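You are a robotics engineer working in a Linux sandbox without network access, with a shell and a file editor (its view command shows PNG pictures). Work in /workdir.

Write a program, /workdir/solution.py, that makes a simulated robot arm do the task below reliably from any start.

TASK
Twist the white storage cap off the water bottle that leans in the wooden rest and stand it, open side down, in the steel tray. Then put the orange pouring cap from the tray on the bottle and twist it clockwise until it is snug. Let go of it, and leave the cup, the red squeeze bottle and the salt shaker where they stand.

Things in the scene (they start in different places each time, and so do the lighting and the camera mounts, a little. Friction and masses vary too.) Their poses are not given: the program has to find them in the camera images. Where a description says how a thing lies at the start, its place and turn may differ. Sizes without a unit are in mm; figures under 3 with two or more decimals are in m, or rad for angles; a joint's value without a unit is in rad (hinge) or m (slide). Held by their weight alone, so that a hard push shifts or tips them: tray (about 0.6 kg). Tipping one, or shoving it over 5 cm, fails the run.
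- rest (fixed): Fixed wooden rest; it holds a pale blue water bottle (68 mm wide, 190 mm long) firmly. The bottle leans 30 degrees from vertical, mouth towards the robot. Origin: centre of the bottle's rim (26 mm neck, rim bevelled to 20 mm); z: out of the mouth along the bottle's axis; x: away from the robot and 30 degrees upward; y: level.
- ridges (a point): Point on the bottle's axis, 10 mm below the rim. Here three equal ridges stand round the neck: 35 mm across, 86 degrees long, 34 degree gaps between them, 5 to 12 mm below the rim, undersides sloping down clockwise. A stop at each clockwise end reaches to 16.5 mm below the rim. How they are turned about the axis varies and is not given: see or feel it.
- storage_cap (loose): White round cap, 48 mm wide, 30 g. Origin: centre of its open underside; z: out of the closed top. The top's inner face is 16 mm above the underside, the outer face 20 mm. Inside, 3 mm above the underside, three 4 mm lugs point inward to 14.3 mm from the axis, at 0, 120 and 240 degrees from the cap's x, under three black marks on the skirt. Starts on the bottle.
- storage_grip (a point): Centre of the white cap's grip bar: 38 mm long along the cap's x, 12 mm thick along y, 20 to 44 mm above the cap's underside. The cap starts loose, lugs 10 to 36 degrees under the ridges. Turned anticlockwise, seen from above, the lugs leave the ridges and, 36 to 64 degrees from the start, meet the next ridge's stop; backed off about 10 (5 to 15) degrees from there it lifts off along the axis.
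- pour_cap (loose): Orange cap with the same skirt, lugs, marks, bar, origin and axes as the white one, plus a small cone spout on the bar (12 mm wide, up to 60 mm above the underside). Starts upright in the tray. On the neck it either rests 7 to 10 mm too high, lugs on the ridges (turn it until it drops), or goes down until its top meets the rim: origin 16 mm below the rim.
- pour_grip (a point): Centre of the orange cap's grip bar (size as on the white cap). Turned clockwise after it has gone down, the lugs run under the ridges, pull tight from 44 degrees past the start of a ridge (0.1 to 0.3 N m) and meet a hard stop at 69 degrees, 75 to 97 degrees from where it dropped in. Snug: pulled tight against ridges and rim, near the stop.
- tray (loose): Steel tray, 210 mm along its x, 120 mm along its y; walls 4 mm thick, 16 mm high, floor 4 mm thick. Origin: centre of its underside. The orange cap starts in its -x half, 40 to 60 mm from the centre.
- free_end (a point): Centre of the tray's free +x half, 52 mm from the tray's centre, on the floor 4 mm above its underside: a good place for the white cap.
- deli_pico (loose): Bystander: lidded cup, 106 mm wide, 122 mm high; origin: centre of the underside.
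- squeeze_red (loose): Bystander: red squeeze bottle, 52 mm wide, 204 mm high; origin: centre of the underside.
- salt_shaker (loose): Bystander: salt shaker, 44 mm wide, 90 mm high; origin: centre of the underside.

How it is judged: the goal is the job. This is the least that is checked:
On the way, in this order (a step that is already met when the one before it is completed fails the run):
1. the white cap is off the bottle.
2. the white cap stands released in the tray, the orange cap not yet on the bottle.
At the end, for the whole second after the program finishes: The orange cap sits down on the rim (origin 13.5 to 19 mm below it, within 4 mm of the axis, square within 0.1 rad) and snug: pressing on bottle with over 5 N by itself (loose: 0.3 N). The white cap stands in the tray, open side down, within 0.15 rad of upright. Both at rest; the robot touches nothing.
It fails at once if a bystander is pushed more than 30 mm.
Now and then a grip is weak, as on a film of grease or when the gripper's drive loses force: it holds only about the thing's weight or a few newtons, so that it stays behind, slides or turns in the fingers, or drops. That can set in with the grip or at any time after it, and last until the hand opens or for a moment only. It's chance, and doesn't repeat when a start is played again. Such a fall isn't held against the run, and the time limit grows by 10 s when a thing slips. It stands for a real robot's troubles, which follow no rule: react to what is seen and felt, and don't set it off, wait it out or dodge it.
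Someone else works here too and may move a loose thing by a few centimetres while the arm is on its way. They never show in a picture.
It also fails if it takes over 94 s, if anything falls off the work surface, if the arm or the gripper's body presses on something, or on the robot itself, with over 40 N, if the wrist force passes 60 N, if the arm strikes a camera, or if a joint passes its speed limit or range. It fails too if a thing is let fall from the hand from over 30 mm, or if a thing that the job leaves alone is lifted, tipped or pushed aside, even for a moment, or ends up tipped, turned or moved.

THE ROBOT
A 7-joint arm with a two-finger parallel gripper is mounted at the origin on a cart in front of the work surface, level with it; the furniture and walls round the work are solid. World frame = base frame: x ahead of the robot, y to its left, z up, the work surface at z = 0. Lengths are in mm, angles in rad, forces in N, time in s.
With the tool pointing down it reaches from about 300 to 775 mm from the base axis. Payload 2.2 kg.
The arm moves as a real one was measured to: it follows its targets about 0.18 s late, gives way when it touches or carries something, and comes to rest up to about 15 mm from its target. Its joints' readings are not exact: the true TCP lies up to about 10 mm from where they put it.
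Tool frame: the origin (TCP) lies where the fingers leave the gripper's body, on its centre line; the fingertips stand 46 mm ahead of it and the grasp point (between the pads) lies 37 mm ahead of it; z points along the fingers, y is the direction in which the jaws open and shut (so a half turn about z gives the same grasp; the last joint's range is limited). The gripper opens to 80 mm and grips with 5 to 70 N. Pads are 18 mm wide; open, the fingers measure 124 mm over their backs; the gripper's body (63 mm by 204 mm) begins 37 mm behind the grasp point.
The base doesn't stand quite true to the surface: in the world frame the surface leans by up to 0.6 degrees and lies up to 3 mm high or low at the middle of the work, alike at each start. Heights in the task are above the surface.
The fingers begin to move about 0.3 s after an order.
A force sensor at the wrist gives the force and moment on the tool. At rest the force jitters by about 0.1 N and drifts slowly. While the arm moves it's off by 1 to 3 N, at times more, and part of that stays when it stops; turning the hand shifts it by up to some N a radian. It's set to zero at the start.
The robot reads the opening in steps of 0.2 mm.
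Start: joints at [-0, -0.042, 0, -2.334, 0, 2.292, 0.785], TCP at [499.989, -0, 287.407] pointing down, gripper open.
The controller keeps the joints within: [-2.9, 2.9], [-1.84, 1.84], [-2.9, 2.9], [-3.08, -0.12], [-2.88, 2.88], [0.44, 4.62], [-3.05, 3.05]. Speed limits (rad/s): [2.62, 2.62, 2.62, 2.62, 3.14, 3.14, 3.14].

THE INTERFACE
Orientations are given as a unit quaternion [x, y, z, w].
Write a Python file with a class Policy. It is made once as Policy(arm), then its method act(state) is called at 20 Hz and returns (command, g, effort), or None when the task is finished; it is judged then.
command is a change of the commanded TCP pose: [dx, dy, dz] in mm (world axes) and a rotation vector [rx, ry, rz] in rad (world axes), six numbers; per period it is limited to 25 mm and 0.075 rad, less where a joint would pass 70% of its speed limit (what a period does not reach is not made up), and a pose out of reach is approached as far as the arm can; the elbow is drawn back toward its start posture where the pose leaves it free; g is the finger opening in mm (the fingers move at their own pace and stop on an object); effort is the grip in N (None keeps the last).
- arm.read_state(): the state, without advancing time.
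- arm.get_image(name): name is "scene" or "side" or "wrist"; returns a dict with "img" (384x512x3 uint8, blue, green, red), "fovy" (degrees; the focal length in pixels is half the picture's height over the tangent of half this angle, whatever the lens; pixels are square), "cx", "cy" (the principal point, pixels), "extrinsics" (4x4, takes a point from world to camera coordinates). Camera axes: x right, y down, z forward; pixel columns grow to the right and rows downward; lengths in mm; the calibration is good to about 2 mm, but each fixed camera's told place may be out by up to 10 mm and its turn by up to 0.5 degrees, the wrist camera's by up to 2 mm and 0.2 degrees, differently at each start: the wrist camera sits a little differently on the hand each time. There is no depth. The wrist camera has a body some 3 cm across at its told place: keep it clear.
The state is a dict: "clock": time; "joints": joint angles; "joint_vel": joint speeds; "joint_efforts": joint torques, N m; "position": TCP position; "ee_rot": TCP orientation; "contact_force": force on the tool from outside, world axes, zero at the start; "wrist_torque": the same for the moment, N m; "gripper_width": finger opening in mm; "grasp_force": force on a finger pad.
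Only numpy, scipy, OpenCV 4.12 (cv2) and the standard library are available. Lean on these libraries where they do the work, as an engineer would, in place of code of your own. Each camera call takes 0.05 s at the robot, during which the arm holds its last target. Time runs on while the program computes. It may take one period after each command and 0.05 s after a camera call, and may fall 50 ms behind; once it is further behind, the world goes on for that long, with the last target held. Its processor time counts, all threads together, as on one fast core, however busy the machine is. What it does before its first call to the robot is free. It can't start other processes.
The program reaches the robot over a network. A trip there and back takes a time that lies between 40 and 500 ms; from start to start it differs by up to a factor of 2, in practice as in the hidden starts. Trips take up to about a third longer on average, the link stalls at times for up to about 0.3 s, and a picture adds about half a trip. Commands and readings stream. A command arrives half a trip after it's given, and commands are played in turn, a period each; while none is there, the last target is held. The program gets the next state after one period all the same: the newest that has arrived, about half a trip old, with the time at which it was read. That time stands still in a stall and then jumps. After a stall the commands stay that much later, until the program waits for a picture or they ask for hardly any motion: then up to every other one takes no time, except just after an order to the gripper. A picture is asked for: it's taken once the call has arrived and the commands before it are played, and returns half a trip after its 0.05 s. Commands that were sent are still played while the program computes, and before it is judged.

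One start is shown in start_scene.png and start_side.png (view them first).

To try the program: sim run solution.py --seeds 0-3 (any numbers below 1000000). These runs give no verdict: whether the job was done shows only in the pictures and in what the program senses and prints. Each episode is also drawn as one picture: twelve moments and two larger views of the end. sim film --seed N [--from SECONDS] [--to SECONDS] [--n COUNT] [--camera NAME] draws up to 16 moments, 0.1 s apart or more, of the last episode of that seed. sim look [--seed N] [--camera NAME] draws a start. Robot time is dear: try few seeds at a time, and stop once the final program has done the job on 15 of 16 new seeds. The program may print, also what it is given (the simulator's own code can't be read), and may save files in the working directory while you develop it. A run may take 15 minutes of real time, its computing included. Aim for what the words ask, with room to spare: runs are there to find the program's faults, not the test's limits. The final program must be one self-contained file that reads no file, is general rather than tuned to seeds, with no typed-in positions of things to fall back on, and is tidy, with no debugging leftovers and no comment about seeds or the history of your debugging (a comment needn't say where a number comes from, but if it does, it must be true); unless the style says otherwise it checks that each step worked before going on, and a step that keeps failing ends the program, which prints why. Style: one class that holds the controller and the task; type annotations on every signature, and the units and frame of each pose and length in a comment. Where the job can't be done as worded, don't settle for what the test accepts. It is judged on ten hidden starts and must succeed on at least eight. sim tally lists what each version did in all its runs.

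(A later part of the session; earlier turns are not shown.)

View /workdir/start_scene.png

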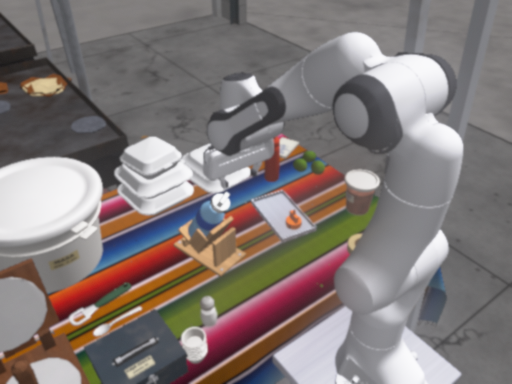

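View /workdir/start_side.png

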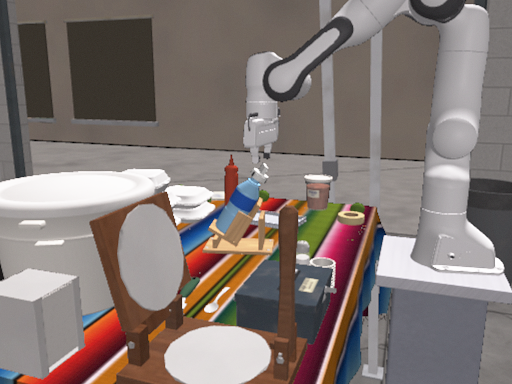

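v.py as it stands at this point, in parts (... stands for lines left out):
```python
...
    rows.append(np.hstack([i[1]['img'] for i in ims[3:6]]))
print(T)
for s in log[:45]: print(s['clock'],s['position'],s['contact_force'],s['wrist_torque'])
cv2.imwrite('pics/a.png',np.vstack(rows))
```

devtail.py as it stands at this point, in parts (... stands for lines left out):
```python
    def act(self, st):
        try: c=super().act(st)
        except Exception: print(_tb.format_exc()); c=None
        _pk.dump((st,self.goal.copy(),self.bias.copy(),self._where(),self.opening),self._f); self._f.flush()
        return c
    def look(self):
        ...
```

```bash
cd /workdir; cat > solution.py <<'E'
"""Swap the white storage cap on the leaning bottle for the orange pouring cap.

Things are found by fitting their outlines to wrist pictures, last of all from the posture in
which they are handled, so that the errors of the joint readings cancel. The white cap's stop
shows where the gaps between the ridges are, and the black marks show where a cap's lugs are.

Units: mm, rad, N, N m, s. A pose is a 4x4 matrix that takes points (mm) from the thing's own
frame to the world (base) frame, unless its comment names another frame. A view is a dict
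holding one wrist picture with the camera and hand poses it was taken from.
"""
from __future__ import annotations

from collections import deque
from typing import Any, Callable, Generator, Optional

import cv2
import numpy as np
from scipy.spatial.transform import Rotation

Array = np.ndarray
View = dict[str, Any]
Command = tuple[list[float], float, float]
Steps = Generator[Command, None, Any]
Edges = tuple[Array, Array]  # points (mm) and unit tangents, in the thing's frame
Outline = Callable[[Array], Edges]  # the edges that show from an eye (mm, thing's frame)

DEG = np.pi / 180

# Cap, mm in the cap's frame.
CAP_RADIUS, CAP_TOP = 24.0, 20.0
BAR = np.array([[-19.0, -6.0, 20.0], [19.0, 6.0, 44.0]])  # lowest and highest corner
SKIRT = np.array([[-25.5, -25.5, 0.0], [25.5, 25.5, 20.0]])  # corners of a box round the skirt
GRIP_HEIGHT = 33.0  # where the pads take the bar

# Bottle: radii, and heights along its axis, in mm in the frame of a seated cap.
LEAN = 30 * DEG
RIM, RIM_RADIUS, MOUTH_RADIUS = 16.0, 10.0, 7.5
COLLAR, COLLAR_RADIUS = -10.5, 19.5
LABEL_TOP, LABEL_BOTTOM, LABEL_RADIUS = -51.5, -91.5, 34.5
FOOT, FOOT_RADIUS = -174.0, 33.6

# Tray, mm in the tray's frame.
TRAY_HALF = np.array([105.0, 60.0])
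TRAY_RIM, TRAY_FLOOR = 16.0, 4.0
WHITE_PLACE, ORANGE_PLACE = 46.0, -50.0  # x at which a cap is stood

# Hand, mm in the tool's frame.
PADS = 37.0  # z of the grasp point
OPEN = 48.0  # opening for going over a bar
HULL = np.array([[x, y, 0.0] for x in (-31.5, 0, 31.5) for y in np.linspace(-102, 102, 13)]  # body
                + [[x, y, -32.0] for x in (55, 84) for y in (3, 19, 35)])  # camera
TURNING = np.array([0, 0, 0, 0, 0, 1])  # tool axes (shifts, turns) left free by a seated cap
PRESSING = np.array([0, 0, 1, 0, 0, 1])  # the same for a cap resting on the ridges
GRIP_FORCE = 60.0  # N
TWIST_STIFFNESS = 12.6  # N m/rad, of a gripped bar about the tool's z

# Arm. Per joint: link length (mm), offset (mm) and twist (rad), modified Denavit-Hartenberg.
LINKS = ((0, 333, 0), (0, 0, -90 * DEG), (0, 316, 90 * DEG), (82.5, 0, 90 * DEG),
         (-82.5, 384, -90 * DEG), (0, 0, 90 * DEG), (88, 0, 90 * DEG))
FLANGE = 107.0  # mm along the last joint's axis
JOINT_STIFFNESS = np.array([43.0, 32, 54, 27, 38, 27, 11])  # N m/rad
FLANGE_STIFFNESS = np.array([780.0, 780, 780, 12.5, 12.5, 12.5])  # N/m and N m/rad
JOINT_FRICTION = np.array([0.45, 1.5, 0.35, 0.6, 0.6, 0.35, 0.4])  # N m, the part fed forward

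# TCP positions (mm, world) from which the hand, pointing down, looks over the work surface.
RIGHT_VIEWS = ((620, -190, 480), (560, -100, 420), (500, -260, 450))
LEFT_VIEWS = ((570, 200, 450), (520, 260, 480), (620, 100, 480), (570, -50, 480))
SEARCH_VIEWS = ((560, -40, 420), (470, 130, 420), (640, 160, 420), (560, -240, 420))


# Geometry

def pose(xyz: Any = (0, 0, 0), rotvec: Any = (0, 0, 0)) -> Array:
    """Pose from a position (mm) and a rotation vector (rad), both in the parent frame."""
    out = np.eye(4)
    out[:3, :3] = Rotation.from_rotvec(rotvec).as_matrix()
    out[:3, 3] = xyz
    return out


def spin(angle: float, rise: float = 0.0) -> Array:
    """A turn (rad) about, and a shift (mm) along, a frame's own z."""
    return pose((0, 0, rise), (0, 0, angle))


FLIP = pose(rotvec=(np.pi, 0, 0))  # between the tool's frame and one with z back along the fingers
GRIP = spin(0, GRIP_HEIGHT + PADS) @ FLIP  # pose of the tool in the frame of a well-gripped cap


def apply(frame: Array, points: Array) -> Array:
    """Points (mm) taken from a frame into its parent."""
    return points @ frame[:3, :3].T + frame[:3, 3]


def origin_in(frame: Array, other: Array) -> Array:
    """The origin (mm) of one pose in the frame of another, which is given first."""
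    return (other[:3, 3] - frame[:3, 3]) @ frame[:3, :3]


def turn_between(a: Array, b: Array) -> float:
    """The turn (rad) about a's z that takes a's x to b's x."""
    return float(np.arctan2(a[:3, 1] @ b[:3, 0], a[:3, 0] @ b[:3, 0]))


def lean_between(a: Array, b: Array) -> float:
    """The angle (rad) between two frames' z axes."""
    return float(np.arccos(np.clip(a[:3, 2] @ b[:3, 2], -1, 1)))


def wrap(angle: float, period: float = 2 * np.pi, about: float = 0.0) -> float:
    """The angle (rad) nearest to about that differs from the given one by whole periods."""
    return (angle - about + period / 2) % period - period / 2 + about


def difference(a: Array, b: Array) -> Array:
    """The shift (mm) and turn (rad), world axes, that take pose b to pose a."""
    return np.r_[a[:3, 3] - b[:3, 3], Rotation.from_matrix(a[:3, :3] @ b[:3, :3].T).as_rotvec()]


def shifted(frame: Array, change: Array) -> Array:
    """A pose after a shift (mm) and a turn (rad) about its own origin, world axes."""
    out = pose(frame[:3, 3] + change[:3], change[3:])
    out[:3, :3] = out[:3, :3] @ frame[:3, :3]
    return out


def bottle_pose(xyz: Any, heading: float) -> Array:
    """Frame at xyz (mm, world) with z out of a bottle whose foot points along heading (rad)."""
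    return pose(xyz, (0, 0, heading)) @ pose(rotvec=(0, -LEAN, 0))


# The arm

def hand_pose(state: dict[str, Any]) -> Array:
    """Pose of the tool as the robot reads it."""
    return pose(state["position"], Rotation.from_quat(state["ee_rot"]).as_rotvec())


def swing_twist(frame: Array) -> tuple[Array, float, float]:
    """Split a frame with z roughly up into its lean (rotation vector) and its twist (rad).

    The third value is how far (rad, anticlockwise) a hand coming down that z has its last
    joint from mid-range, roughly; the twist is unwrapped to keep that under half a turn.
    """
    axis = frame[:3, 2]
    swing = np.cross([0, 0, 1], axis) / np.sinc(np.arccos(np.clip(axis[2], -1, 1)) / np.pi)
    bearing = np.arctan2(frame[1, 3], frame[0, 3])
    middle = np.pi / 4 + bearing + 2 * (axis[1] * np.cos(bearing) - axis[0] * np.sin(bearing))
    wrist = wrap(turn_between(pose(rotvec=swing), frame) - middle)
    return swing, middle + wrist, wrist


def within_reach(frame: Array, period: float, wrist: float) -> Array:
    """Turn a frame by whole periods (rad) to bring the last joint near wrist (rad from mid-range)."""
    now = swing_twist(frame)[2]
    return frame @ spin(wrap(now, period, wrist) - now)


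def path(start: Array, goal: Array, arched: bool) -> tuple[Callable[[float], Array], float, float]:
    """Tool poses from start (0) to goal (1), with the length (mm) and the turn (rad) of the way.

    An arched path runs level at its higher end and upright at its lower end.
    """
    (swing0, twist0, _), (swing1, twist1, _) = swing_twist(start @ FLIP), swing_twist(goal @ FLIP)
    a, b = start[:3, 3], goal[:3, 3]
    low, high = (a, b) if a[2] < b[2] else (b, a)
    corner = np.r_[low[:2], high[2]] if arched else (a + b) / 2

    def at(u: float) -> Array:
        position = (1 - u) ** 2 * a + 2 * u * (1 - u) * corner + u ** 2 * b
        return pose(position, swing0 + u * (swing1 - swing0)) @ spin(twist0 + u * (twist1 - twist0)) @ FLIP

    length = np.linalg.norm(corner - a) + np.linalg.norm(b - corner)
    return at, float(length), float(np.hypot(np.linalg.norm(swing1 - swing0), twist1 - twist0))


def friction_lead(joints: Array, tcp: Array, error: Array) -> Array:
    """How far the target must lead the TCP for the joints to slide so as to shrink an error.

    tcp is in mm, world; the error and the lead are a shift (mm) and a turn (rad), world axes.
    """
    frames = [np.eye(4)]
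    for (length, offset, twist), angle in zip(LINKS, joints):
        frames.append(frames[-1] @ pose((length, 0, 0), (twist, 0, 0)) @ spin(angle, offset))
    axes, origins = np.array(frames[1:])[:, :3, 2], np.array(frames[1:])[:, :3, 3]
    at_tcp, at_flange = (np.vstack([np.cross(axes, point - origins).T / 1000, axes.T])
                         for point in (tcp, origins[-1] + FLANGE * axes[-1]))
    millimetres = np.array([1000, 1000, 1000, 1, 1, 1])
    wanted = np.linalg.pinv(at_tcp) @ (error / millimetres)
    stiffness = at_flange.T @ np.diag(FLANGE_STIFFNESS) @ at_flange + np.diag(JOINT_STIFFNESS)
    return millimetres * (at_tcp @ np.linalg.solve(stiffness, JOINT_FRICTION * np.tanh(wanted / 0.0015)))


# Outlines

def hidden(eye: Array, points: Array, box: Array) -> Array:
    """Which points a box (two corners) hides from the eye; all in mm in the box's frame."""
    ray = points - eye
    ray = np.where(np.abs(ray) < 1e-9, 1e-9, ray)
    a, b = (box[0] - eye) / ray, (box[1] - eye) / ray
    enter, leave = np.minimum(a, b).max(-1), np.maximum(a, b).min(-1)
    return (enter < leave) & (enter < 1) & (leave > 0)


def circle(radius: float, height: float, count: int) -> Edges:
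    """A circle about z; radius and height in mm."""
    a = np.arange(count) * 2 * np.pi / count
    return (np.c_[radius * np.cos(a), radius * np.sin(a), np.full(count, height)],
            np.c_[-np.sin(a), np.cos(a), np.zeros(count)])


def segment(start: Any, end: Any, step: float) -> Edges:
    """A line between two points (mm), sampled about step (mm) apart, without its ends."""
    span = np.subtract(end, start)
    length = np.linalg.norm(span)
    share = np.linspace(0, 1, int(length / step) + 2)[1:-1, None]
    return start + share * span, np.tile(span / length, (len(share), 1))


def near_arc(eye: Array, radius: float, height: float, count: int) -> Edges:
    """The part of a circle round a cylinder that faces the eye (mm, cylinder's frame)."""
    points, tangents = circle(radius, height, count)
    facing = points[:, :2] @ eye[:2] > 1.1 * radius ** 2
    return points[facing], tangents[facing]


def join(parts: list[Edges]) -> Edges:
    """One set of edges from several."""
    return np.vstack([p for p, _ in parts]), np.vstack([t for _, t in parts])


def cap_outline(eye: Array) -> Edges:
    """A cap's top face, skirt and bar as they show from the eye (mm, cap's frame)."""
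    parts = [circle(CAP_RADIUS - 0.2, CAP_TOP, 60), near_arc(eye, CAP_RADIUS, 1.5, 40)]
    corners = np.array([[1, 1], [-1, 1], [-1, -1], [1, -1]]) * (BAR[1, :2] - 0.3)  # its edges are rounded
    sides = list(zip(corners, np.roll(corners, -1, 0)))
    low, high = BAR[0, 2], BAR[1, 2] - 0.3
    facing = [(eye[:2] - a) @ [b[1] - a[1], a[0] - b[0]] > 0 for a, b in sides]
    for i, (a, b) in enumerate(sides):
        parts.append(segment([*a, high], [*b, high], 2.5))
        if facing[i]:
            parts.append(segment([*a, low], [*b, low], 2.5))
        if facing[i] != facing[i - 1]:
            parts.append(segment([*a, low], [*a, high], 4.0))
    points, tangents = join(parts)
    shown = ~hidden(eye, points, BAR + [[0.7], [-0.7]])
    return points[shown], tangents[shown]


def bottle_outline(eye: Array) -> Edges:
    """The bottle's label and foot as they show from the eye (mm, frame of a seated cap)."""
    parts = [near_arc(eye, LABEL_RADIUS, LABEL_TOP, 60), near_arc(eye, LABEL_RADIUS, LABEL_BOTTOM, 60),
             near_arc(eye, FOOT_RADIUS, FOOT, 60)]
    half = np.arccos(min(1.0, LABEL_RADIUS / np.hypot(*eye[:2])))
    for a in np.arctan2(eye[1], eye[0]) + np.array([-half, half]):
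        side = LABEL_RADIUS * np.array([np.cos(a), np.sin(a)])
        parts.append(segment([*side, LABEL_TOP], [*side, LABEL_BOTTOM], 4.0))
    return join(parts)


def round_outline(eye: Array) -> Edges:
    """Those edges of the capped bottle that don't depend on the cap's turn (mm, cap's frame)."""
    return join([circle(CAP_RADIUS - 0.2, CAP_TOP, 40), bottle_outline(eye)])


def capped_bottle_outline(eye: Array) -> Edges:
    """The bottle with a cap seated on it (mm, cap's frame)."""
    return join([cap_outline(eye), bottle_outline(eye)])


def neck_outline(eye: Array) -> Edges:
    """The bare neck's mouth, rim and collar (mm, frame of a seated cap)."""
    collar, tangents = circle(COLLAR_RADIUS, COLLAR, 120)
    near = collar[:, :2] @ eye[:2] > 0
    return join([circle(MOUTH_RADIUS, RIM, 30), circle(RIM_RADIUS, RIM, 30), (collar[near], tangents[near])])


# Pictures

def project(view: View, points: Array) -> Array:
    """Pixels (column, row) of world points (mm)."""
    cam = apply(view["extrinsics"], points)
    return view["focal"] * cam[..., :2] / np.maximum(cam[..., 2:], 1.0) + view["centre"]


def unproject(view: View, pixels: Array, height: float) -> Array:
    """World points (mm) at which the pixels' rays reach a height (mm, world z)."""
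    rays = np.c_[(pixels - view["centre"]) / view["focal"], np.ones(len(pixels))]
    rays = rays @ view["extrinsics"][:3, :3]
    return view["eye"] + rays * ((height - view["eye"][2]) / rays[:, 2:])


def sample(image: Array, pixels: Array) -> Array:
    """Interpolated values of an image at an (n, m, 2) array of pixels."""
    return cv2.remap(image, pixels.astype(np.float32), None, cv2.INTER_LINEAR, borderMode=cv2.BORDER_REPLICATE)


def marked(mask: Array, stride: int) -> Array:
    """Pixels (column, row), stride apart, at which a mask is set."""
    return np.argwhere(mask[::stride, ::stride])[:, ::-1] * float(stride)


def colour_masks(view: View) -> dict[str, Array]:
    """Masks (0 or 1) of the colours that the things are told apart by."""
    hue, sat, val = cv2.split(cv2.cvtColor(cv2.blur(view["img"], (3, 3)), cv2.COLOR_BGR2HSV))
    masks = {"grey": (sat < 60) & (val > 55),
             "white": (sat < 60) & (val > 150),
             "pale": (hue > 88) & (hue < 112) & (sat > 45) & (sat < 150) & (val > 70),
             "navy": (hue > 105) & (hue < 125) & (sat > 150) & (val > 35),
             "orange": (hue > 4) & (hue < 28) & (sat > 140) & (val > 40),
             "red": ((hue < 8) | (hue > 172)) & (sat > 120) & (val > 30)}
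    return {name: mask.astype(np.float32) for name, mask in masks.items()}


def in_sight(view: View, points: Array) -> Array:
    """Which world points (mm) lie inside the picture and not behind a finger or a held cap."""
    pixels = project(view, points)
    shown = np.all((pixels > 3) & (pixels < np.array(view["img"].shape[1::-1]) - 4), axis=-1)
    to_tool = np.linalg.inv(view["hand"])
    eye, local, half = apply(to_tool, view["eye"]), apply(to_tool, points), view["width"] / 2
    for side in (1, -1):
        for thickness, tip in ((18.0, 48.0), (28.0, 26.0)):  # mm, tool frame
            finger = np.array([[-13.0, half + 0.8, -20.0], [13.0, half + thickness, tip]])
            shown &= ~hidden(eye * [1, side, 1], local * [1, side, 1], finger)
    if "held" in view:
        to_cap = np.linalg.inv(view["held"])
        for box in (SKIRT, BAR):
            shown &= ~hidden(apply(to_cap, view["eye"]), apply(to_cap, points), box)
    return shown


def image_edges(view: View, frame: Array, outline: Outline) -> tuple[Array, Array, Array]:
    """A thing's edges as the view should show them: points (mm, own frame), pixels, normals."""
    points, tangents = outline(apply(np.linalg.inv(frame), view["eye"]))
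    world = apply(frame, points)
    pixels = project(view, world)
    along = project(view, apply(frame, points + tangents)) - pixels
    normals = along[:, ::-1] * [1, -1] / (np.linalg.norm(along, axis=1, keepdims=True) + 1e-9)
    shown = in_sight(view, world)
    return points[shown], pixels[shown], normals[shown]


def edge_strength(view: View, pixels: Array, normals: Array) -> Array:
    """Colour step (grey levels per pixel) across edges; pixels is (n, m, 2), normals (n, 2)."""
    half = 0.75 * normals[:, None]
    step = sample(view["smooth"], pixels + half) - sample(view["smooth"], pixels - half)
    return np.sqrt(np.einsum("ijk,ijk->ij", step, step) / 3) / 1.5


def search(view: View, guesses: list[Array], outline: Outline, reach: float) -> Array:
    """The guessed pose, shifted across the view by up to reach (mm), that lies best on edges."""
    best, found = -1.0, guesses[0]
    for guess in guesses:
        points, pixels, normals = image_edges(view, guess, outline)
        if len(points) < 20:
            continue
        scales = view["focal"] / apply(view["extrinsics"] @ guess, points)[:, 2]  # pixels per mm
        step = max(2.0 / scales.mean(), reach / 25)  # mm
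        ticks = np.arange(-np.ceil(reach / step), np.ceil(reach / step) + 1) * step
        shifts = np.stack(np.meshgrid(ticks, ticks), -1).reshape(-1, 2)
        strength = edge_strength(view, pixels[:, None] + scales[:, None, None] * shifts, normals)
        score = (strength / (strength + 8)).mean(0)
        if score.max() > best:
            best, found = score.max(), pose(shifts[score.argmax()] @ view["extrinsics"][:2, :3]) @ guess
    return found


def refine(view: View, guess: Array, outline: Outline, spread: Any,
           reaches: tuple[float, ...] = (6, 5, 4, 3, 2, 2)) -> tuple[Array, float]:
    """Fit a thing's outline to the picture's edges; returns its pose and the share that fits.

    spread says how far the guessed pose may be out: three shifts (mm) and three turns (rad),
    in the thing's frame. reaches says how far (pixels) each round looks for an edge.
    """
    change, share = np.zeros(6), 0.0
    for reach in reaches:
        frame = guess @ pose(change[:3], change[3:])
        points, pixels, normals = image_edges(view, frame, outline)
        if len(points) < 20:
            return guess, 0.0
        ticks = np.arange(-reach, reach + 0.1, 0.25)
        strength = edge_strength(view, pixels[:, None] + ticks[:, None] * normals[:, None], normals)
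        peaks = (strength >= np.roll(strength, 1, 1)) & (strength >= np.roll(strength, -1, 1))
        peaks[:, [0, -1]] = False
        pick = (peaks * np.sqrt(strength) * np.exp(-0.5 * (ticks / reach) ** 2)).argmax(1)
        contrast = (peaks * strength)[np.arange(len(pick)), pick]
        nudged = [guess @ pose(x[:3], x[3:]) for x in change + 1e-4 * np.eye(6)]
        slopes = np.array([((project(view, apply(f, points)) - pixels) * normals).sum(1) for f in nudged]).T / 1e-4
        misfit, step = ticks[pick], np.zeros(6)
        for scale in (1.0, 0.5, 0.3):
            weight = contrast / (contrast + 6) / np.sqrt(1 + (misfit / (scale * reach)) ** 2)
            step = np.linalg.lstsq(np.vstack([weight[:, None] * slopes, np.diag(1 / np.array(spread))]),
                                   np.r_[weight * ticks[pick], -change / spread], rcond=None)[0]
            misfit = ticks[pick] - slopes @ step
        change += step
        half_mm = 0.5 * view["focal"] / apply(view["extrinsics"] @ frame, points)[:, 2]  # pixels
        share = float(np.mean((np.abs(misfit) < np.maximum(1.0, half_mm)) & (contrast > 4)))
    return guess @ pose(change[:3], change[3:]), share


# Finding things

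def find_bottle(view: View) -> Optional[Array]:
    """Pose of the white cap on the bottle, from a view looking down on it, or None."""
    masks = colour_masks(view)
    masks["not blue"] = 1 - np.maximum(masks["pale"], masks["navy"])
    arc = np.array([[np.cos(a), np.sin(a), 0] for a in np.linspace(-1, 1, 5)])

    def band(radius: float, *heights: float) -> Array:
        return np.vstack([radius * arc + [0, 0, h] for h in heights])

    # The colour expected at patches of points (mm, cap's frame).
    patches = [("grey", circle(19, CAP_TOP, 8)[0]), ("pale", band(28, -36)),
               ("navy", band(34, LABEL_TOP - 7, LABEL_BOTTOM + 7)), ("pale", band(34, -110, -155)),
               ("not blue", np.array([[0, y, h] for y in (-41, 41) for h in (-50, -70, -90)]))]
    near_bottle = cv2.dilate(cv2.erode(masks["pale"], np.ones((7, 7))), np.ones((121, 121)))
    pixels = marked(cv2.erode(masks["grey"], np.ones((9, 9))) * near_bottle, 4)
    fits = []
    for height in np.arange(180.0, 270.0, 15.0):  # mm, world z of the cap's top face
        tops = unproject(view, pixels, height)
        best, guess = 0.2, None
        for heading in np.arange(-48, 49, 6) * DEG:
            frame, score = bottle_pose((0, 0, 0), heading) @ spin(0, -CAP_TOP), np.ones(len(tops))
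            for name, patch in patches:
                live = score > best
                if live.any():
                    colours = sample(masks[name], project(view, tops[live, None] + apply(frame, patch)))
                    score[live] *= 0.1 + 0.9 * colours.mean(1)
            if score.max(initial=0.0) > best:
                best, guess = score.max(), pose(tops[score >= score.max() - 0.01].mean(0)) @ frame
        if guess is not None:
            guess = search(view, [guess], round_outline, 10.0)
            fits.append(refine(view, guess, round_outline, (20, 20, 20, 0.2, 0.004, 0.3), (8, 8, 6, 5, 4, 3, 2)))
    if not fits:
        return None
    guess = max(fits, key=lambda fit: fit[1])[0]
    guess = search(view, [guess @ spin(a) for a in np.arange(0, 180, 5) * DEG], cap_outline, 0.0)
    found, share = refine(view, guess, capped_bottle_outline, (20, 20, 20, 0.01, 0.01, 0.2))
    return found if share > 0.7 else None


def find_tray(view: View, near: Optional[Array] = None) -> Optional[Array]:
    """Pose of the tray, or None: up to a half turn, or else close to the pose near."""
    cell = 3.0  # mm per cell of a map of the plane of the tray's rim
    if near is None:
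        middle, cells = unproject(view, view["centre"][None], TRAY_RIM)[0], 110
        headings = np.arange(-90, 90, 4) * DEG
    else:
        middle, cells = np.r_[near[:2, 3], TRAY_RIM], 70
        headings = turn_between(np.eye(4), near) + np.arange(-21, 22, 3) * DEG
    ticks = np.arange(-cells, cells + 1) * cell
    offsets = np.stack(np.meshgrid(ticks, ticks, [0.0]), -1)[:, :, 0]
    known = in_sight(view, middle + offsets).astype(np.float32)
    grey = sample(colour_masks(view)["grey"], project(view, middle + offsets))
    votes = (2 * cv2.morphologyEx(grey, cv2.MORPH_CLOSE, np.ones((3, 3))) - 1) * known
    penalty = 0.0 if near is None else 2e-4 * np.linalg.norm(offsets, axis=-1).astype(np.float32)
    local = offsets[cells - 48:cells + 49, cells - 48:cells + 49, :2]
    fits = []
    for heading in headings:
        outside = (np.abs(local @ spin(heading)[:2, :2]) - TRAY_HALF).max(-1)
        inner, ring = outside < 0, (outside >= 0) & (outside < 15)
        kernel = (inner / inner.sum() - ring / ring.sum()).astype(np.float32) / 2
        scores = cv2.filter2D(votes, -1, kernel, borderType=cv2.BORDER_CONSTANT) - penalty
        _, score, _, place = cv2.minMaxLoc(scores)
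        fits.append((score, heading, place[::-1], kernel))
    score, heading, place, kernel = max(fits, key=lambda fit: fit[0])
    seen = cv2.filter2D(known, -1, np.abs(kernel), borderType=cv2.BORDER_CONSTANT)[place]
    if seen < (0.8 if near is None else 0.15) or score < 0.45 * seen:
        return None
    return pose((*(middle + offsets[place])[:2], 0), (0, 0, heading))


def find_bystanders(view: View) -> list[tuple[float, float, float, float]]:
    """The cup and the squeeze bottle, if in view, as upright cylinders: x, y, radius, top (mm, world)."""
    masks, found = colour_masks(view), []
    for colour, radius, levels, top, least in (("white", 53.0, (122.0,), 122.0, 0.7),
                                               ("red", 26.0, (0.0, 60.0, 120.0), 204.0, 0.4)):
        centres = unproject(view, marked(masks[colour], 3), levels[0])[:, None]
        if len(centres):
            inside = np.vstack([circle(radius - 5, level - levels[0], 12)[0] for level in levels])
            score = (sample(masks[colour], project(view, centres + inside)).mean(1)
                     - sample(masks[colour], project(view, centres + circle(radius + 6, 0, 24)[0])).mean(1))
            if score.max() > least:
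                found.append((*centres[score.argmax(), 0, :2], radius, top))
    return found


def fit_cap(view: View, guess: Array, reach: float, turn: float, lean: float) -> tuple[Array, float]:
    """The best pose for a cap near a guessed one, and the share of its edges that fit.

    The guess may be out by reach (mm) across the view, turn (rad) about its axis and lean (rad).
    """
    count = round(turn / (6 * DEG))
    guess = search(view, [guess @ spin(6 * DEG * i) for i in range(-count, count + 1)], cap_outline, reach)
    ray = (guess[:3, 3] - view["eye"]) / np.linalg.norm(guess[:3, 3] - view["eye"])
    guess = search(view, [pose(d * ray) @ guess for d in range(-15, 16, 5)], cap_outline, 3.0)
    return refine(view, guess, cap_outline, (10, 10, 10, lean, lean, 0.1))


def find_cap(view: View, guess: Array, lean: float = 0.005) -> Optional[Array]:
    """Pose of a cap in a close view, or None; looks further from the guessed pose if need be."""
    found, share = fit_cap(view, guess, 14.0, 12 * DEG, lean)
    if share < 0.75:
        found, share = max((found, share), fit_cap(view, guess, 45.0, 90 * DEG, 0.1), key=lambda fit: fit[1])
    return found if share > 0.65 else None


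def find_standing_cap(view: View, colour: str) -> Optional[Array]:
    """Pose of a cap of a colour standing anywhere on the surface or in the tray, or None."""
    height = TRAY_FLOOR + CAP_TOP
    rim = circle(CAP_RADIUS, 0.0, 32)[0]
    middle = unproject(view, view["centre"][None], height)
    normals = project(view, middle + rim) - project(view, middle)
    normals /= np.linalg.norm(normals, axis=1, keepdims=True)
    tops = unproject(view, marked(cv2.blur(colour_masks(view)[colour], (17, 17)) > 0.7, 2), height)
    if not len(tops):
        return None
    strength = np.hstack([edge_strength(view, project(view, rim[:, None] + part), normals)
                          for part in np.array_split(tops, 1 + len(tops) // 20000)])
    score, fits = (strength / (strength + 8)).mean(0), []
    for _ in range(3):
        top = tops[score.argmax()]
        fits.append(fit_cap(view, pose(top - [0, 0, CAP_TOP]), 5.0, 90 * DEG, 0.005))
        score[np.linalg.norm(tops - top, axis=1) < CAP_RADIUS] = 0
    found, share = max(fits, key=lambda fit: fit[1])
    return found if share > 0.75 else None


def find_held(view: View, expected: Array) -> Array:
    """Pose of the cap between the fingers: about the expected one, unless it plainly slid or turned."""
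    found, share = refine(view, search(view, [expected], cap_outline, 3.0), cap_outline,
                          (1, 2, 0.3, 0.005, 0.01, 0.01))
    loose = (5, 2, 5, 0.005, 0.1, 0.01)
    slipped = [refine(view, found, cap_outline, loose)]
    if share < 0.75:
        guesses = [expected @ pose((0, 0, GRIP_HEIGHT), (0, tilt, 0)) @ spin(0, -GRIP_HEIGHT - slide)
                   for slide in range(-3, 19, 3) for tilt in np.arange(-42, 43, 6) * DEG]
        slipped.append(refine(view, search(view, guesses, cap_outline, 6.0), cap_outline, loose))
    other, other_share = max(slipped, key=lambda fit: fit[1])
    if other_share > max(share + 0.1, 0.65):
        return other
    return found if share > 0.55 else expected


def lug_angle(view: View) -> float:
    """Angle (rad, held cap's frame) of a lug: only one end of the bar has a black mark below it."""
    points = np.array([[[24.6 * np.cos(a), 24.6 * np.sin(a), h] for h in (7, 9, 11, 13)]
                       for a in np.array([0, -22, 22]) * DEG])  # on the skirt: mm, cap's frame
    front, *sides = np.median(sample(view["smooth"], project(view, apply(view["held"], points))).max(-1), axis=1)
    return 0.0 if front < 0.6 * min(sides) else 60 * DEG


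class Policy:
    """The controller and the task. Each step of the task is a generator of commands."""

    def __init__(self, arm: Any) -> None:
        self.arm = arm
        self.state: dict[str, Any] = {}
        self.fresh = True  # whether the state is newer than the one before
        self.hand = np.eye(4)  # pose of the tool as read
        self.goal = np.eye(4)  # pose the tool should have
        self.target = np.eye(4)  # pose the arm has been commanded to
        self.trim = np.zeros(6)  # steady offset of the target: mm and rad, world axes
        self.lead = np.zeros(6)  # offset of the target against joint friction: mm and rad, world axes
        self.opening = 16.0  # mm; nearly shut, the fingers hide little of the first picture
        self.grip = GRIP  # pose of the tool in the held cap's frame
        self.lug = 0.0  # rad, angle of a lug in the held cap's frame
        self.tray = np.eye(4)  # pose of the tray
        self.neck = np.eye(4)  # pose of a seated cap, with any turn
        self.gap: Optional[Array] = None  # pose of a seated cap whose x points at a gap between the ridges
        self.obstacles: list[tuple[float, float, float, float]] = []  # x, y, radius, top: mm, world
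        self.steps = self.task()

    def act(self, state: dict[str, Any]) -> Optional[Command]:
        """The next command, or None once the job is done or has been given up."""
        self.fresh = state["clock"] > self.state.get("clock", -1.0)
        self.state, self.hand = state, hand_pose(state)
        try:
            return next(self.steps, None)
        except RuntimeError as error:
            self.say(f"giving up: {error}")
            return None

    def say(self, text: str) -> None:
        """Print a line with the time."""
        print(f"{self.state['clock']:5.1f} s  {text}")

    # Motion

    def step(self, goal: Array, free: Any = 1.0) -> Command:
        """One period's command toward a tool pose.

        free marks the tool's axes (three shifts, three turns) along which nothing holds the
        hand; only along those is joint friction made up for.
        """
        self.goal, axes = goal, goal[:3, :3]
        error = ((difference(goal, self.hand).reshape(2, 3) @ axes).ravel() * free).reshape(2, 3) @ axes.T
        self.lead += 0.5 * (friction_lead(self.state["joints"], self.hand[:3, 3], error.ravel()) - self.lead)
        wanted = difference(shifted(goal, self.trim + self.lead), self.target)
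        change = wanted / max(1.0, np.linalg.norm(wanted[:3]) / 24, np.linalg.norm(wanted[3:]) / 0.072)
        self.target = shifted(self.target, change)
        return change.tolist(), self.opening, GRIP_FORCE

    def wait(self, seconds: float, free: Any = 1.0) -> Steps:
        """Hold the goal."""
        for _ in range(round(seconds * 20)):
            yield self.step(self.goal, free)

    def move(self, goal: Array, speed: float = 330.0, arched: bool = False,
             guard: float = np.inf, free: Any = 1.0) -> Steps:
        """Move the tool to a pose at up to speed (mm/s); a slow move trims away its sideways error.

        Returns False if a force over guard (N) or the loss of a held cap cut the move short.
        """
        at, length, turn = path(self.goal, goal, arched)
        direction = (goal[:3, 3] - self.goal[:3, 3]) / max(length, 1.0)
        force, carrying = self.state["contact_force"], self.holding()
        cruise = max(1, round(20 * max(length / speed, turn / 1.2)))  # periods
        pace = np.convolve(np.ones(cruise), np.hanning(min(cruise, 10) + 4)[1:-1])
        for u in np.cumsum(pace) / pace.sum():
            if np.linalg.norm(self.state["contact_force"] - force) > guard:
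                self.goal = self.hand
                return False
            if carrying and self.state["gripper_width"] < 10:
                return False
            if speed <= 30 and length > 10 and self.fresh:
                error = self.goal[:3, 3] - self.hand[:3, 3]
                self.trim[:3] += 0.05 * (error - (error @ direction) * direction)
            yield self.step(at(u), free)
        return True

    def clearance(self, hand: Array) -> float:
        """The least distance (mm) of the gripper's body and camera, at a tool pose, from an obstacle."""
        points = apply(hand, HULL)
        return min((float(np.maximum(np.hypot(points[:, 0] - x, points[:, 1] - y) - radius, points[:, 2] - top).min())
                    for x, y, radius, top in self.obstacles), default=np.inf)

    def travel(self, goal: Array) -> Steps:
        """Move to a tool pose, over the top of any obstacle in the way; False if a held cap is lost."""
        at = path(self.goal, goal, True)[0]
        room = [self.clearance(at(u)) for u in np.linspace(0, 1, 25)]
        if min(room) >= min(20.0, room[0] - 1, room[-1] - 1):
            return (yield from self.move(goal, arched=True))
        height = max(self.goal[2, 3], goal[2, 3], *(top + 40 for *_, top in self.obstacles))  # mm, world z
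        for stop in (pose((0, 0, height - self.goal[2, 3])) @ self.goal, pose((0, 0, height - goal[2, 3])) @ goal, goal):
            if not (yield from self.move(stop)):
                return False
        return True

    def clear_turn(self, cap: Array, most: int, wrist: float) -> tuple[float, float]:
        """How to turn the hand over a cap's pose to keep clear of obstacles.

        Returns whole half turns, preferring the last joint near wrist (rad from mid-range),
        and a skew against the bar, as small as may be and at most most degrees; both in rad.
        """
        options = []
        for half in (0.0, np.pi):
            for skew in np.arange(-most, most + 1, 10) * DEG:
                frame = cap @ spin(half + skew)
                joint = swing_twist(frame)[2]
                if abs(joint) < 135 * DEG:
                    lack = max(0.0, 20 - self.clearance(frame @ GRIP))
                    options.append((lack + 4 * abs(skew) + 0.5 * abs(joint - wrist), half, skew))
        return min(options)[1:]

    def rest(self, free: Any = 1.0) -> Steps:
        """Hold the goal until the hand stands still."""
        yield from self.wait(0.25, free)
        recent: deque[Array] = deque(maxlen=4)
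        for _ in range(30):
            yield self.step(self.goal, free)
            if self.fresh:
                recent.append(difference(self.goal, self.hand) * [1, 1, 1, 100, 100, 100])
                if len(recent) == 4 and np.ptp(recent, axis=0).max() < 0.5:
                    return

    def settle(self, tolerance: float) -> Steps:
        """Trim the target until the hand rests within tolerance (mm, or 0.01 rad) of the goal."""
        limits = np.array([12, 12, 12, 0.04, 0.04, 0.04])  # mm and rad
        for _ in range(4):
            yield from self.rest()
            error = difference(self.goal, self.hand)
            self.trim = np.clip(self.trim + error, -limits, limits)
            if np.abs(error * [1, 1, 1, 100, 100, 100]).max() < tolerance:
                return

    def fingers(self, opening: float) -> Steps:
        """Order an opening (mm) and wait until the fingers have stopped."""
        self.opening = opening
        yield from self.wait(0.55, 0.0)
        recent: deque[float] = deque(maxlen=3)
        for _ in range(40):
            yield self.step(self.goal, 0.0)
            if self.fresh:
                recent.append(self.state["gripper_width"])
                arrived = recent[-1] > opening - 5 if opening else recent[-1] < 13.5
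                if arrived and len(recent) == 3 and np.ptp(recent) < 0.5:
                    return

    # Sensing

    def look(self) -> View:
        """A wrist picture; the hand should be at rest."""
        shot = self.arm.get_image("wrist")
        state = self.arm.read_state()
        return {"img": shot["img"], "smooth": cv2.GaussianBlur(shot["img"].astype(np.float32), (0, 0), 0.6),
                "focal": shot["img"].shape[0] / 2 / np.tan(shot["fovy"] * DEG / 2),
                "centre": np.array([shot["cx"], shot["cy"]]),
                "extrinsics": shot["extrinsics"], "eye": np.linalg.inv(shot["extrinsics"])[:3, 3],
                "hand": hand_pose(state), "width": state["gripper_width"]}

    def look_past_cap(self) -> View:
        """A picture with the held cap located in it; brings the grip up to date."""
        view = self.look()
        view["held"] = find_held(view, view["hand"] @ np.linalg.inv(self.grip))
        self.grip = np.linalg.inv(view["held"]) @ view["hand"]
        return view

    def holding(self) -> bool:
        """Whether the fingers are shut flat on a bar."""
        return self.opening == 0 and 10.0 < self.state["gripper_width"] < 13.5

    def held(self) -> Array:
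        """Pose of the held cap."""
        return self.hand @ np.linalg.inv(self.grip)

    def on_neck(self, cap: Array) -> bool:
        """Whether a cap's pose puts it on the bottle."""
        return bool(np.linalg.norm(origin_in(self.neck, cap)) < 35)

    def survey(self, places: tuple[tuple[int, int, int], ...], find: Callable[[View], Any], missing: str) -> Steps:
        """Look down from one TCP position (mm, world) after another until find gives something."""
        for place in places:
            goal = pose(place) @ FLIP
            yield from self.move(goal) if self.goal[2, 3] > 250 else self.travel(goal)
            yield from self.rest()
            found = find(self.look())
            if found is not None:
                return found
        raise RuntimeError(missing)

    def tray_and_orange(self, view: View) -> Optional[Array]:
        """Note the bystanders and the tray, whose +x end is the free one; returns the orange cap's pose."""
        self.obstacles += find_bystanders(view)
        tray, cap = find_tray(view), find_standing_cap(view, "orange")
        if tray is None or cap is None:
            return None
        self.tray = tray @ spin(np.pi if origin_in(tray, cap)[0] > 0 else 0.0)
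        return cap

    def follow_tray(self, view: View) -> bool:
        """Bring the tray's pose up to date from a close view; False if it can't be made out."""
        tray = find_tray(view, self.tray)
        if tray is not None:
            self.tray = tray
        return tray is not None

    def find_again(self, name: str) -> Steps:
        """Open the hand and look for the white or orange cap after a mishap; returns its pose."""
        self.say(f"the {name} cap is not in the hand as it should be; looking for it")
        last = self.held()
        yield from self.rest(0.0)
        yield from self.let_go(45.0)
        if np.linalg.norm(origin_in(self.neck, last)) < 130:
            guess = within_reach(self.neck @ spin(turn_between(self.neck, last)), np.pi, -30 * DEG)
            yield from self.move(guess @ spin(0, 65) @ GRIP)
            yield from self.rest()
            cap = find_cap(self.look(), guess, 0.05)
            if cap is not None and self.on_neck(cap):
                return cap
        places = tuple(sorted(SEARCH_VIEWS, key=lambda place: np.linalg.norm(place[:2] - last[:2, 3])))
        return (yield from self.survey(places, lambda view: find_standing_cap(view, name.replace("white", "grey")),
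                                       f"the {name} cap is not to be seen standing open side down"))

    # Handling a cap

    def grasp(self, cap: Array, wrist: float) -> Steps:
        """Take a cap by its bar, the last joint near wrist (rad from mid-range); False if that fails.

        Next to an obstacle the hand comes down askew, and the closing jaws turn the cap.
        """
        for _ in range(4):
            half, skew = self.clear_turn(cap, 0 if self.on_neck(cap) else 40, wrist)
            cap, self.opening = cap @ spin(half), OPEN + 10 * abs(skew)
            above = cap @ spin(skew, 62) @ GRIP
            yield from self.move(above) if self.on_neck(cap) else self.travel(above)
            yield from self.settle(6.0)
            expected, cap = cap, find_cap(self.look(), cap)
            if cap is None:
                return False
            if np.hypot(*origin_in(expected, cap)[:2]) > 15 or abs(turn_between(expected, cap)) > 12 * DEG:
                continue
            yield from self.move(cap @ spin(skew, 34) @ GRIP, 120.0)
            if (yield from self.move(cap @ spin(skew) @ GRIP, 70.0, guard=9.0)):
                yield from self.settle(1.2)
                seen, share = fit_cap(self.look(), cap, 4.0, 0.0, 0.005)
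                if share > 0.6 and np.linalg.norm(origin_in(cap, seen)) < 5:
                    yield from self.fingers(0.0)
                    if self.holding():
                        self.grip = np.linalg.inv(seen @ spin(skew)) @ self.hand
                        self.lug = lug_angle(self.look_past_cap())
                        return True
            self.say("the grasp did not go as expected; trying again")
            yield from self.let_go(50.0)
        return False

    def let_go(self, rise: float) -> Steps:
        """Open the hand and draw it back along the fingers by rise (mm)."""
        self.goal = self.hand
        yield from self.fingers(OPEN)
        yield from self.move(self.goal @ spin(0, -rise), 150.0)

    def twist(self, cap: Array, quick: float, limit: float, torque: float, press: float = 0.0) -> Steps:
        """Turn the held cap from its pose about its axis until it resists with torque (N m).

        It turns fast through the first quick (rad) and no further than limit (rad,
        anticlockwise positive), aiming press (mm) below its pose. Returns the angle (rad) at
        which it met a stop, or None if it met none or forced the fingers open.
        """
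        sign, angle, idle = np.sign(limit), 0.0, self.state["wrist_torque"]
        while angle < abs(limit) and self.holding():
            resisting = sign * (idle - self.state["wrist_torque"]) @ cap[:3, 2]
            if resisting > torque:
                return turn_between(cap, self.held()) - sign * resisting / TWIST_STIFFNESS
            if self.fresh:
                angle += (2.0 if angle < quick else 0.6) * DEG
            yield self.step(cap @ spin(sign * angle, -press) @ self.grip, TURNING)
        self.goal = self.hand
        return None

    def lift(self) -> Steps:
        """Draw the held cap clear along its axis, slowly while it is on the neck; False if that fails."""
        cap = self.held()
        if self.on_neck(cap) and not (yield from self.move(cap @ spin(0, 26) @ self.grip, 30.0, guard=14.0)):
            return False
        return (yield from self.move(cap @ spin(0, 58) @ self.grip, 120.0, guard=14.0))

    def unscrew(self, untouched: bool) -> Steps:
        """Turn the held cap to the stop, back off to the gap and lift it; False if that fails."""
        cap = self.held()
        stop = yield from self.twist(cap, 30 * DEG if untouched else 0.0, 80 * DEG, 0.3)
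        if stop is not None:
            self.say(f"the white cap met its stop after {stop / DEG:.0f} degrees")
            self.gap = cap @ spin(stop - 10 * DEG + self.lug)
            yield from self.move(cap @ spin(stop - 10 * DEG) @ self.grip, free=TURNING)
        elif not self.holding():
            return False
        yield from self.rest(TURNING)
        cap = self.held()
        if not (self.holding() and (yield from self.lift())):
            return False
        if self.gap is None:
            self.gap = cap @ spin(self.lug)
        return True

    def stand_in_tray(self, along: float) -> Steps:
        """Stand the held cap at x = along (mm, tray's frame) and let go; returns its pose as seen, or None."""
        place = pose((along, 0, TRAY_FLOOR))
        for _ in range(3):
            spot = self.tray @ place
            spot = spot @ spin(sum(self.clear_turn(spot, 80, 0.0)))
            for height in (62.0, 230.0):  # mm above the tray's floor
                if not (yield from self.travel(spot @ spin(0, height) @ self.grip)):
                    return None
                yield from self.settle(6.0)
                if self.follow_tray(self.look_past_cap()):
                    break
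            else:
                raise RuntimeError("the tray is not where it was")
            if height < 100 and np.linalg.norm(origin_in(spot, self.tray @ place)) < 18:
                break
        else:
            raise RuntimeError("the tray does not stay in one place")
        spot[:3, 3] = (self.tray @ place)[:3, 3]
        if not self.holding():
            return None
        yield from self.move(spot @ spin(0, 16) @ self.grip, 110.0)
        yield from self.wait(0.25)
        if (yield from self.move(spot @ spin(0, -40) @ self.grip, 16.0, guard=3.5)):
            raise RuntimeError("the cap did not touch the tray's floor")
        yield from self.rest(0.0)
        cap = self.held()
        yield from self.let_go(62.0)
        yield from self.rest()
        view = self.look()
        self.follow_tray(view)
        return find_cap(view, cap, 0.1)

    def seat(self) -> Steps:
        """Lower the held cap over the neck until its top meets the rim; False if that fails."""
        seat = within_reach(self.gap @ spin(-self.lug), 120 * DEG, 30 * DEG)
        if not (yield from self.travel(seat @ spin(0, 112) @ self.grip)):
            return False
        # From higher up the neck's mouth shows past the cap, from lower down its collar: all mm.
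        for height, tolerance, reach in ((112.0, 6.0, 14.0), (34.0, 1.2, 4.0)):
            yield from self.move(seat @ spin(0, height) @ self.grip, 130.0)
            yield from self.settle(tolerance)
            view = self.look_past_cap()
            if not self.holding() or lean_between(self.grip, GRIP) > 12 * DEG:
                return False
            found, share = refine(view, search(view, [seat], neck_outline, reach), neck_outline,
                                  (10, 10, 0.3, 0.002, 0.002, 0.001))
            if share > 0.6:
                seat = found
        if np.linalg.norm(origin_in(self.goal, seat @ spin(0, 34) @ self.grip)) > 3:
            yield from self.move(seat @ spin(0, 34) @ self.grip, 40.0)
            yield from self.settle(1.2)
        yield from self.move(seat @ spin(0, -5) @ self.grip, 18.0, guard=12.0)
        toward_middle = -1 if swing_twist(seat)[2] > 30 * DEG else 1
        for angle in np.array([0, -12, 12, 30, 45, 60, 75]) * DEG * toward_middle:
            yield from self.move(seat @ spin(angle, -6) @ self.grip, 35.0, free=PRESSING)
            yield from self.rest(PRESSING)
            if not self.holding():
                return False
            if origin_in(seat, self.held())[2] < 4:
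                self.look_past_cap()  # the bar may have slid up between the fingers instead
                if origin_in(seat, self.held())[2] < 4:
                    return True
        self.say("the orange cap does not go down")
        yield from self.lift()
        return False

    # The task

    def stow_white(self) -> Steps:
        """Take the white cap off the bottle and stand it in the tray."""
        cap = self.neck
        for attempt in range(5):
            on_neck = self.on_neck(cap)
            lifted = ((yield from self.grasp(cap, -33 * DEG if on_neck else 0.0))
                      and (yield from self.unscrew(attempt == 0) if on_neck else self.lift()))
            cap = (yield from self.stand_in_tray(WHITE_PLACE)) if lifted else None
            if cap is None:
                cap = yield from self.find_again("white")
            place, lean = origin_in(self.tray, cap), lean_between(self.tray, cap)
            if np.all(np.abs(place[:2]) < TRAY_HALF - CAP_RADIUS) and lean < 0.1:
                self.say(f"the white cap stands in the tray at x {place[0]:.0f}, y {place[1]:.0f} mm,"
                         f" leaning {lean:.2f} rad")
                return
        raise RuntimeError("the white cap could not be stood in the tray")

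    def tighten(self, start: Array) -> Steps:
        """Turn the held cap clockwise to the stop and let go; start is its pose when it dropped in.

        Returns its pose as then seen, or None, and whether the stop was felt.
        """
        cap = self.held()
        done = wrap(turn_between(cap, start), np.pi, 45 * DEG)
        stop = yield from self.twist(cap, 66 * DEG - done, -max(115 * DEG - done, 15 * DEG), 0.55, 3.0)
        cap = self.held()
        yield from self.let_go(62.0)
        yield from self.rest()
        return find_cap(self.look(), cap, 0.05), stop is not None

    def fit_orange(self, cap: Array) -> Steps:
        """Put the orange cap, last seen at the given pose, on the bottle and make it snug."""
        start = None  # pose at which the cap dropped in
        for _ in range(5):
            if start is not None and not (self.on_neck(cap) and origin_in(start, cap)[2] < 3.5):
                start = None
            grasped, cap, felt = (yield from self.grasp(cap, 20 * DEG)), None, False
            if grasped and start is None and (yield from self.lift()):
                if (yield from self.seat()):
                    start = self.held()
                elif self.holding():
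                    self.say("standing the orange cap in the tray to take a new grip")
                    cap = yield from self.stand_in_tray(ORANGE_PLACE)
            if grasped and start is not None:
                cap, felt = yield from self.tighten(start)
            if cap is None:
                cap = yield from self.find_again("orange")
            if start is not None:
                turned, rise = wrap(turn_between(cap, start), np.pi, 45 * DEG), origin_in(start, cap)[2]
                self.say(f"the orange cap is turned {turned / DEG:.0f} degrees and {rise:+.1f} mm from where it"
                         f" dropped in; stop {'felt' if felt else 'not felt'}")
                if felt and turned > 72 * DEG and self.on_neck(cap) and rise < 3.5:
                    return
        raise RuntimeError("the orange cap could not be made snug")

    def task(self) -> Steps:
        """The whole job."""
        self.goal = self.target = self.hand
        orange = yield from self.survey(RIGHT_VIEWS, self.tray_and_orange, "no tray with an orange cap to be seen")
        self.opening = OPEN
        self.neck = yield from self.survey(LEFT_VIEWS, find_bottle, "no capped bottle to be seen")
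        for along, radius in ((0, 25.0), (-60, 55.0), (-120, 55.0), (-170, 55.0)):  # mm: the bottle in its rest
            x, y, z = (self.neck @ spin(0, along))[:3, 3]
            self.obstacles.append((x, y, radius, z + 25))
        yield from self.stow_white()
        yield from self.fit_orange(orange)
        self.say("done")
E
sed -i 's/self.bias.copy()/(self.trim+self.lead)/' devtail.py
cat > tv.py <<'E'
import pickle,glob,time,sys
from solution import *
np.set_printoptions(precision=2,suppress=True,linewidth=150)
def draw(v,T,o,half=100,z=3,c=None):
    _,px,_=image_edges(v,T,o)
    I=cv2.resize(v['img'],None,fx=z,fy=z,interpolation=cv2.INTER_CUBIC)
    for p in px: cv2.circle(I,tuple(np.round((p+.5)*z-.5).astype(int)),1,(255,0,255),-1)
    c=np.clip(px.mean(0) if len(px) else [256,192],half,[512-half,384-half]).astype(int)
    return I[(c[1]-half)*z:(c[1]+half)*z,(c[0]-half)*z:(c[0]+half)*z]
def tile(L,n,f='pics/a.png'):
    L=L+[L[0]*0]*(-len(L)%n); cv2.imwrite(f,np.vstack([np.hstack(L[i:i+n]) for i in range(0,len(L),n)]))
def show(T): return 'None' if T is None else '%s %.0f'%(T[:3,3].round(1),np.degrees(turn_between(np.eye(4),T)))
E
cat > t.py <<'E'
from lg import *
import solution as S
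rf=S.refine; last=[]
def spy(*a,**k):
    r=rf(*a,**k); last.append(round(r[1],2)); return r
S.refine=spy
for f in sorted(glob.glob('d/r*'))[-13:]:
    V,L=load(f[3:-4]); t=time.time(); last.clear()
    o=find_standing_cap(V[0],'orange'); t=time.time()-t; a=list(last); last.clear()
    w=find_standing_cap(V[0],'grey'),find_standing_cap(V[1],'grey'); c=list(last); last.clear()
    b=find_bottle(V[1])
    print(show(o),a,'%.2f'%t,'| false white',[show(x) for x in w],max(c),'|',np.round(find_bystanders(V[0]))[:,:3].tolist(),'|',show(b),last)
    out=[]
    for v in V:
        if v['width']<13:
            g=v['hand']@np.linalg.inv(GRIP); last.clear(); F=find_held(v,g); out.append('%.1f(%s)'%(origin_in(g,F)[2],' '.join(map(str,last))))
    print('     ',*out)
E
python3 t.py
```

```text
[ 489.5 -201.4    7. ] -25 [0.96, 0.38, 0.4] 0.14 | false white ['None', 'None'] 0.61 | [[362.0, -443.0, 53.0], [613.0, -145.0, 26.0]] | [547.2 166.6 204.3] -27 [0.48, 0.95, 0.95, 0.94, 0.95, 0.31, 0.96]
      -0.7(0.88 0.98) -1.1(0.86 0.97) 0.2(0.86 0.86) 0.0(0.89 0.92) 0.1(0.86 0.88) 0.1(0.83 0.91)
[ 508.4 -153.4    8.5] -16 [0.9, 0.4, 0.31] 0.16 | false white ['None', 'None'] 0.6 | [[379.0, -419.0, 53.0], [613.0, -211.0, 26.0]] | [540.2 145.6 206.4] 119 [0.45, 0.86, 0.88, 0.88, 0.88, 0.55, 0.94]
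      -0.4(0.93 0.91) -0.4(0.91 0.9) 0.2(0.89 0.87) 0.2(0.79 0.86) 0.0(0.84 0.84) 0.0(0.84 0.84)
[ 526.4 -135.8    6.5] -48 [0.93, 0.33, 0.34] 0.12 | false white ['None', 'None'] 0.58 | [[416.0, -395.0, 53.0], [612.0, -216.0, 26.0]] | [533.3 167.2 205. ] 86 [0.18, 0.48, 0.85, 0.33, 0.53, 0.56, 0.89]
      0.2(0.95 0.92) 0.1(0.92 0.98) 0.0(0.89 0.89) -0.0(0.86 0.87) -0.0(0.85 0.88) 0.0(0.85 0.86)
[473.  -95.1   6.2] -43 [0.94, 0.4, 0.38] 0.15 | false white ['None', 'None'] 0.65 | [[370.0, -420.0, 53.0], [609.0, -7.0, 26.0]] | [543.  194.7 203.6] 162 [0.89, 0.9, 0.89, 0.9, 0.24, 0.33, 0.96]
      0.4(0.97 0.97) 0.4(0.92 0.94) -0.1(0.88 0.9) -0.1(0.85 0.83) -0.2(0.81 0.86) -0.2(0.85 0.85)
[446.9 -65.4   1.7] 13 [0.9, 0.36, 0.36] 0.13 | false white ['None', 'None'] 0.6 | [[404.0, -379.0, 53.0], [613.0, -54.0, 26.0]] | [566.8 131.3 206.3] 102 [0.84, 0.86, 0.83, 0.85, 0.85, 0.56, 0.89]
      -0.3(0.94 0.93) -0.4(0.93 0.93) 0.0(0.84 0.86) 0.0(0.81 0.84) 0.0(0.83 0.83) 0.0(0.84 0.84)
[ 472.7 -129.7    3.4] -60 [0.92, 0.43, 0.29] 0.12 | false white ['None', 'None'] 0.55 | [[361.0, -401.0, 53.0], [613.0, -28.0, 26.0]] | [531.9 158.7 206.6] 92 [0.48, 0.89, 0.87, 0.88, 0.74, 0.52, 0.9]
      0.0(0.92 0.92) 0.1(0.99 0.94) -0.2(0.82 0.9) -0.4(0.88 0.93) -0.3(0.87 0.93) -0.2(0.88 0.9)
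[ 509.3 -243.3    7.6] 23 [0.94, 0.35, 0.36] 0.13 | false white ['None', 'None'] 0.55 | [[420.0, -436.0, 53.0], [725.0, -315.0, 26.0]] | [522.5 228.1 204.1] 148 [0.57, 0.95, 0.94, 0.94, 0.94, 0.41, 0.92]
      0.4(0.94 0.97) 0.4(0.92 0.94) -0.1(0.84 0.83) -0.3(0.84 0.86) -0.2(0.89 0.9) -0.1(0.83 0.86)
[ 440.9 -123.1    7.5] 87 [0.88, 0.43, 0.41] 0.12 | false white ['None', 'None'] 0.56 | [[416.0, -437.0, 53.0], [685.0, -296.0, 26.0]] | [488.3 229.8 202.2] 1 [0.47, 0.51, 0.91, 0.9, 0.9, 0.72, 0.94]
      0.3(0.97 0.94) 0.3(0.95 0.91) -0.1(0.83 0.84) -0.3(0.89 0.86) -0.1(0.89 0.88) -0.1(0.89 0.91)
[480.2 -97.5   4.5] -1 [0.93, 0.39, 0.36] 0.12 | false white ['None', 'None'] 0.59 | [[431.0, -407.0, 53.0], [612.0, 12.0, 26.0]] | [515.8 176.1 205.3] 141 [0.43, 0.87, 0.87, 0.87, 0.31, 0.51, 0.89]
      -0.0(0.85 0.88) -0.1(0.95 0.94) 0.3(0.87 0.86) 0.1(0.85 0.87) 0.1(0.89 0.86) 0.2(0.86 0.84)
[ 407.4 -154.2    6. ] 52 [0.87, 0.41, 0.41] 0.12 | false white ['None', 'None'] 0.56 | [[404.0, -446.0, 53.0]] | [521.6 179.7 203.2] 28 [0.89, 0.88, 0.88, 0.89, 0.89, 0.86, 0.91]
      0.1(0.91 0.94) 0.1(0.88 0.97) -0.2(0.84 0.84) -0.2(0.88 0.88) 0.0(0.87 0.94) -0.0(0.87 0.91)
[ 453.3 -192.6    5.3] -92 [0.9, 0.42, 0.32] 0.13 | false white ['None', 'None'] 0.49 | [[373.0, -399.0, 53.0], [612.0, -236.0, 26.0]] | [527.9  84.3 202.6] -178 [0.92, 0.92, 0.92, 0.92, 0.92, 0.43, 0.96]
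      0.6(0.94 0.9) 0.5(0.9 0.95) 0.0(0.92 0.91) 0.1(0.84 0.83) -0.3(0.84 0.89) -0.3(0.79 0.85)
[ 433.5 -241.7    6.7] 19 [0.89, 0.37, 0.33] 0.12 | false white ['None', 'None'] 0.54 | [[428.0, -403.0, 53.0], [613.0, -274.0, 26.0]] | [476.  192.2 203.1] 93 [0.34, 0.76, 0.37, 0.86, 0.87, 0.56, 0.82]
      -0.2(0.89 0.91) -0.1(0.89 0.91) 0.0(0.86 0.83) -0.2(0.87 0.86) 0.0(0.87 0.89) 0.0(0.89 0.86)
[ 428.9 -221.4    6.7] -56 [0.91, 0.38, 0.38] 0.12 | false white ['None', 'None'] 0.5 | [[432.0, -378.0, 53.0]] | [479.2 207.4 205.4] 101 [0.46, 0.81, 0.83, 0.84, 0.6, 0.61, 0.91]
      0.2(0.94 0.94) 0.1(0.89 0.95) 0.3(0.86 0.86) 0.9(0.9 0.9) 0.2(0.89 0.9) 0.3(0.9 0.9)
```

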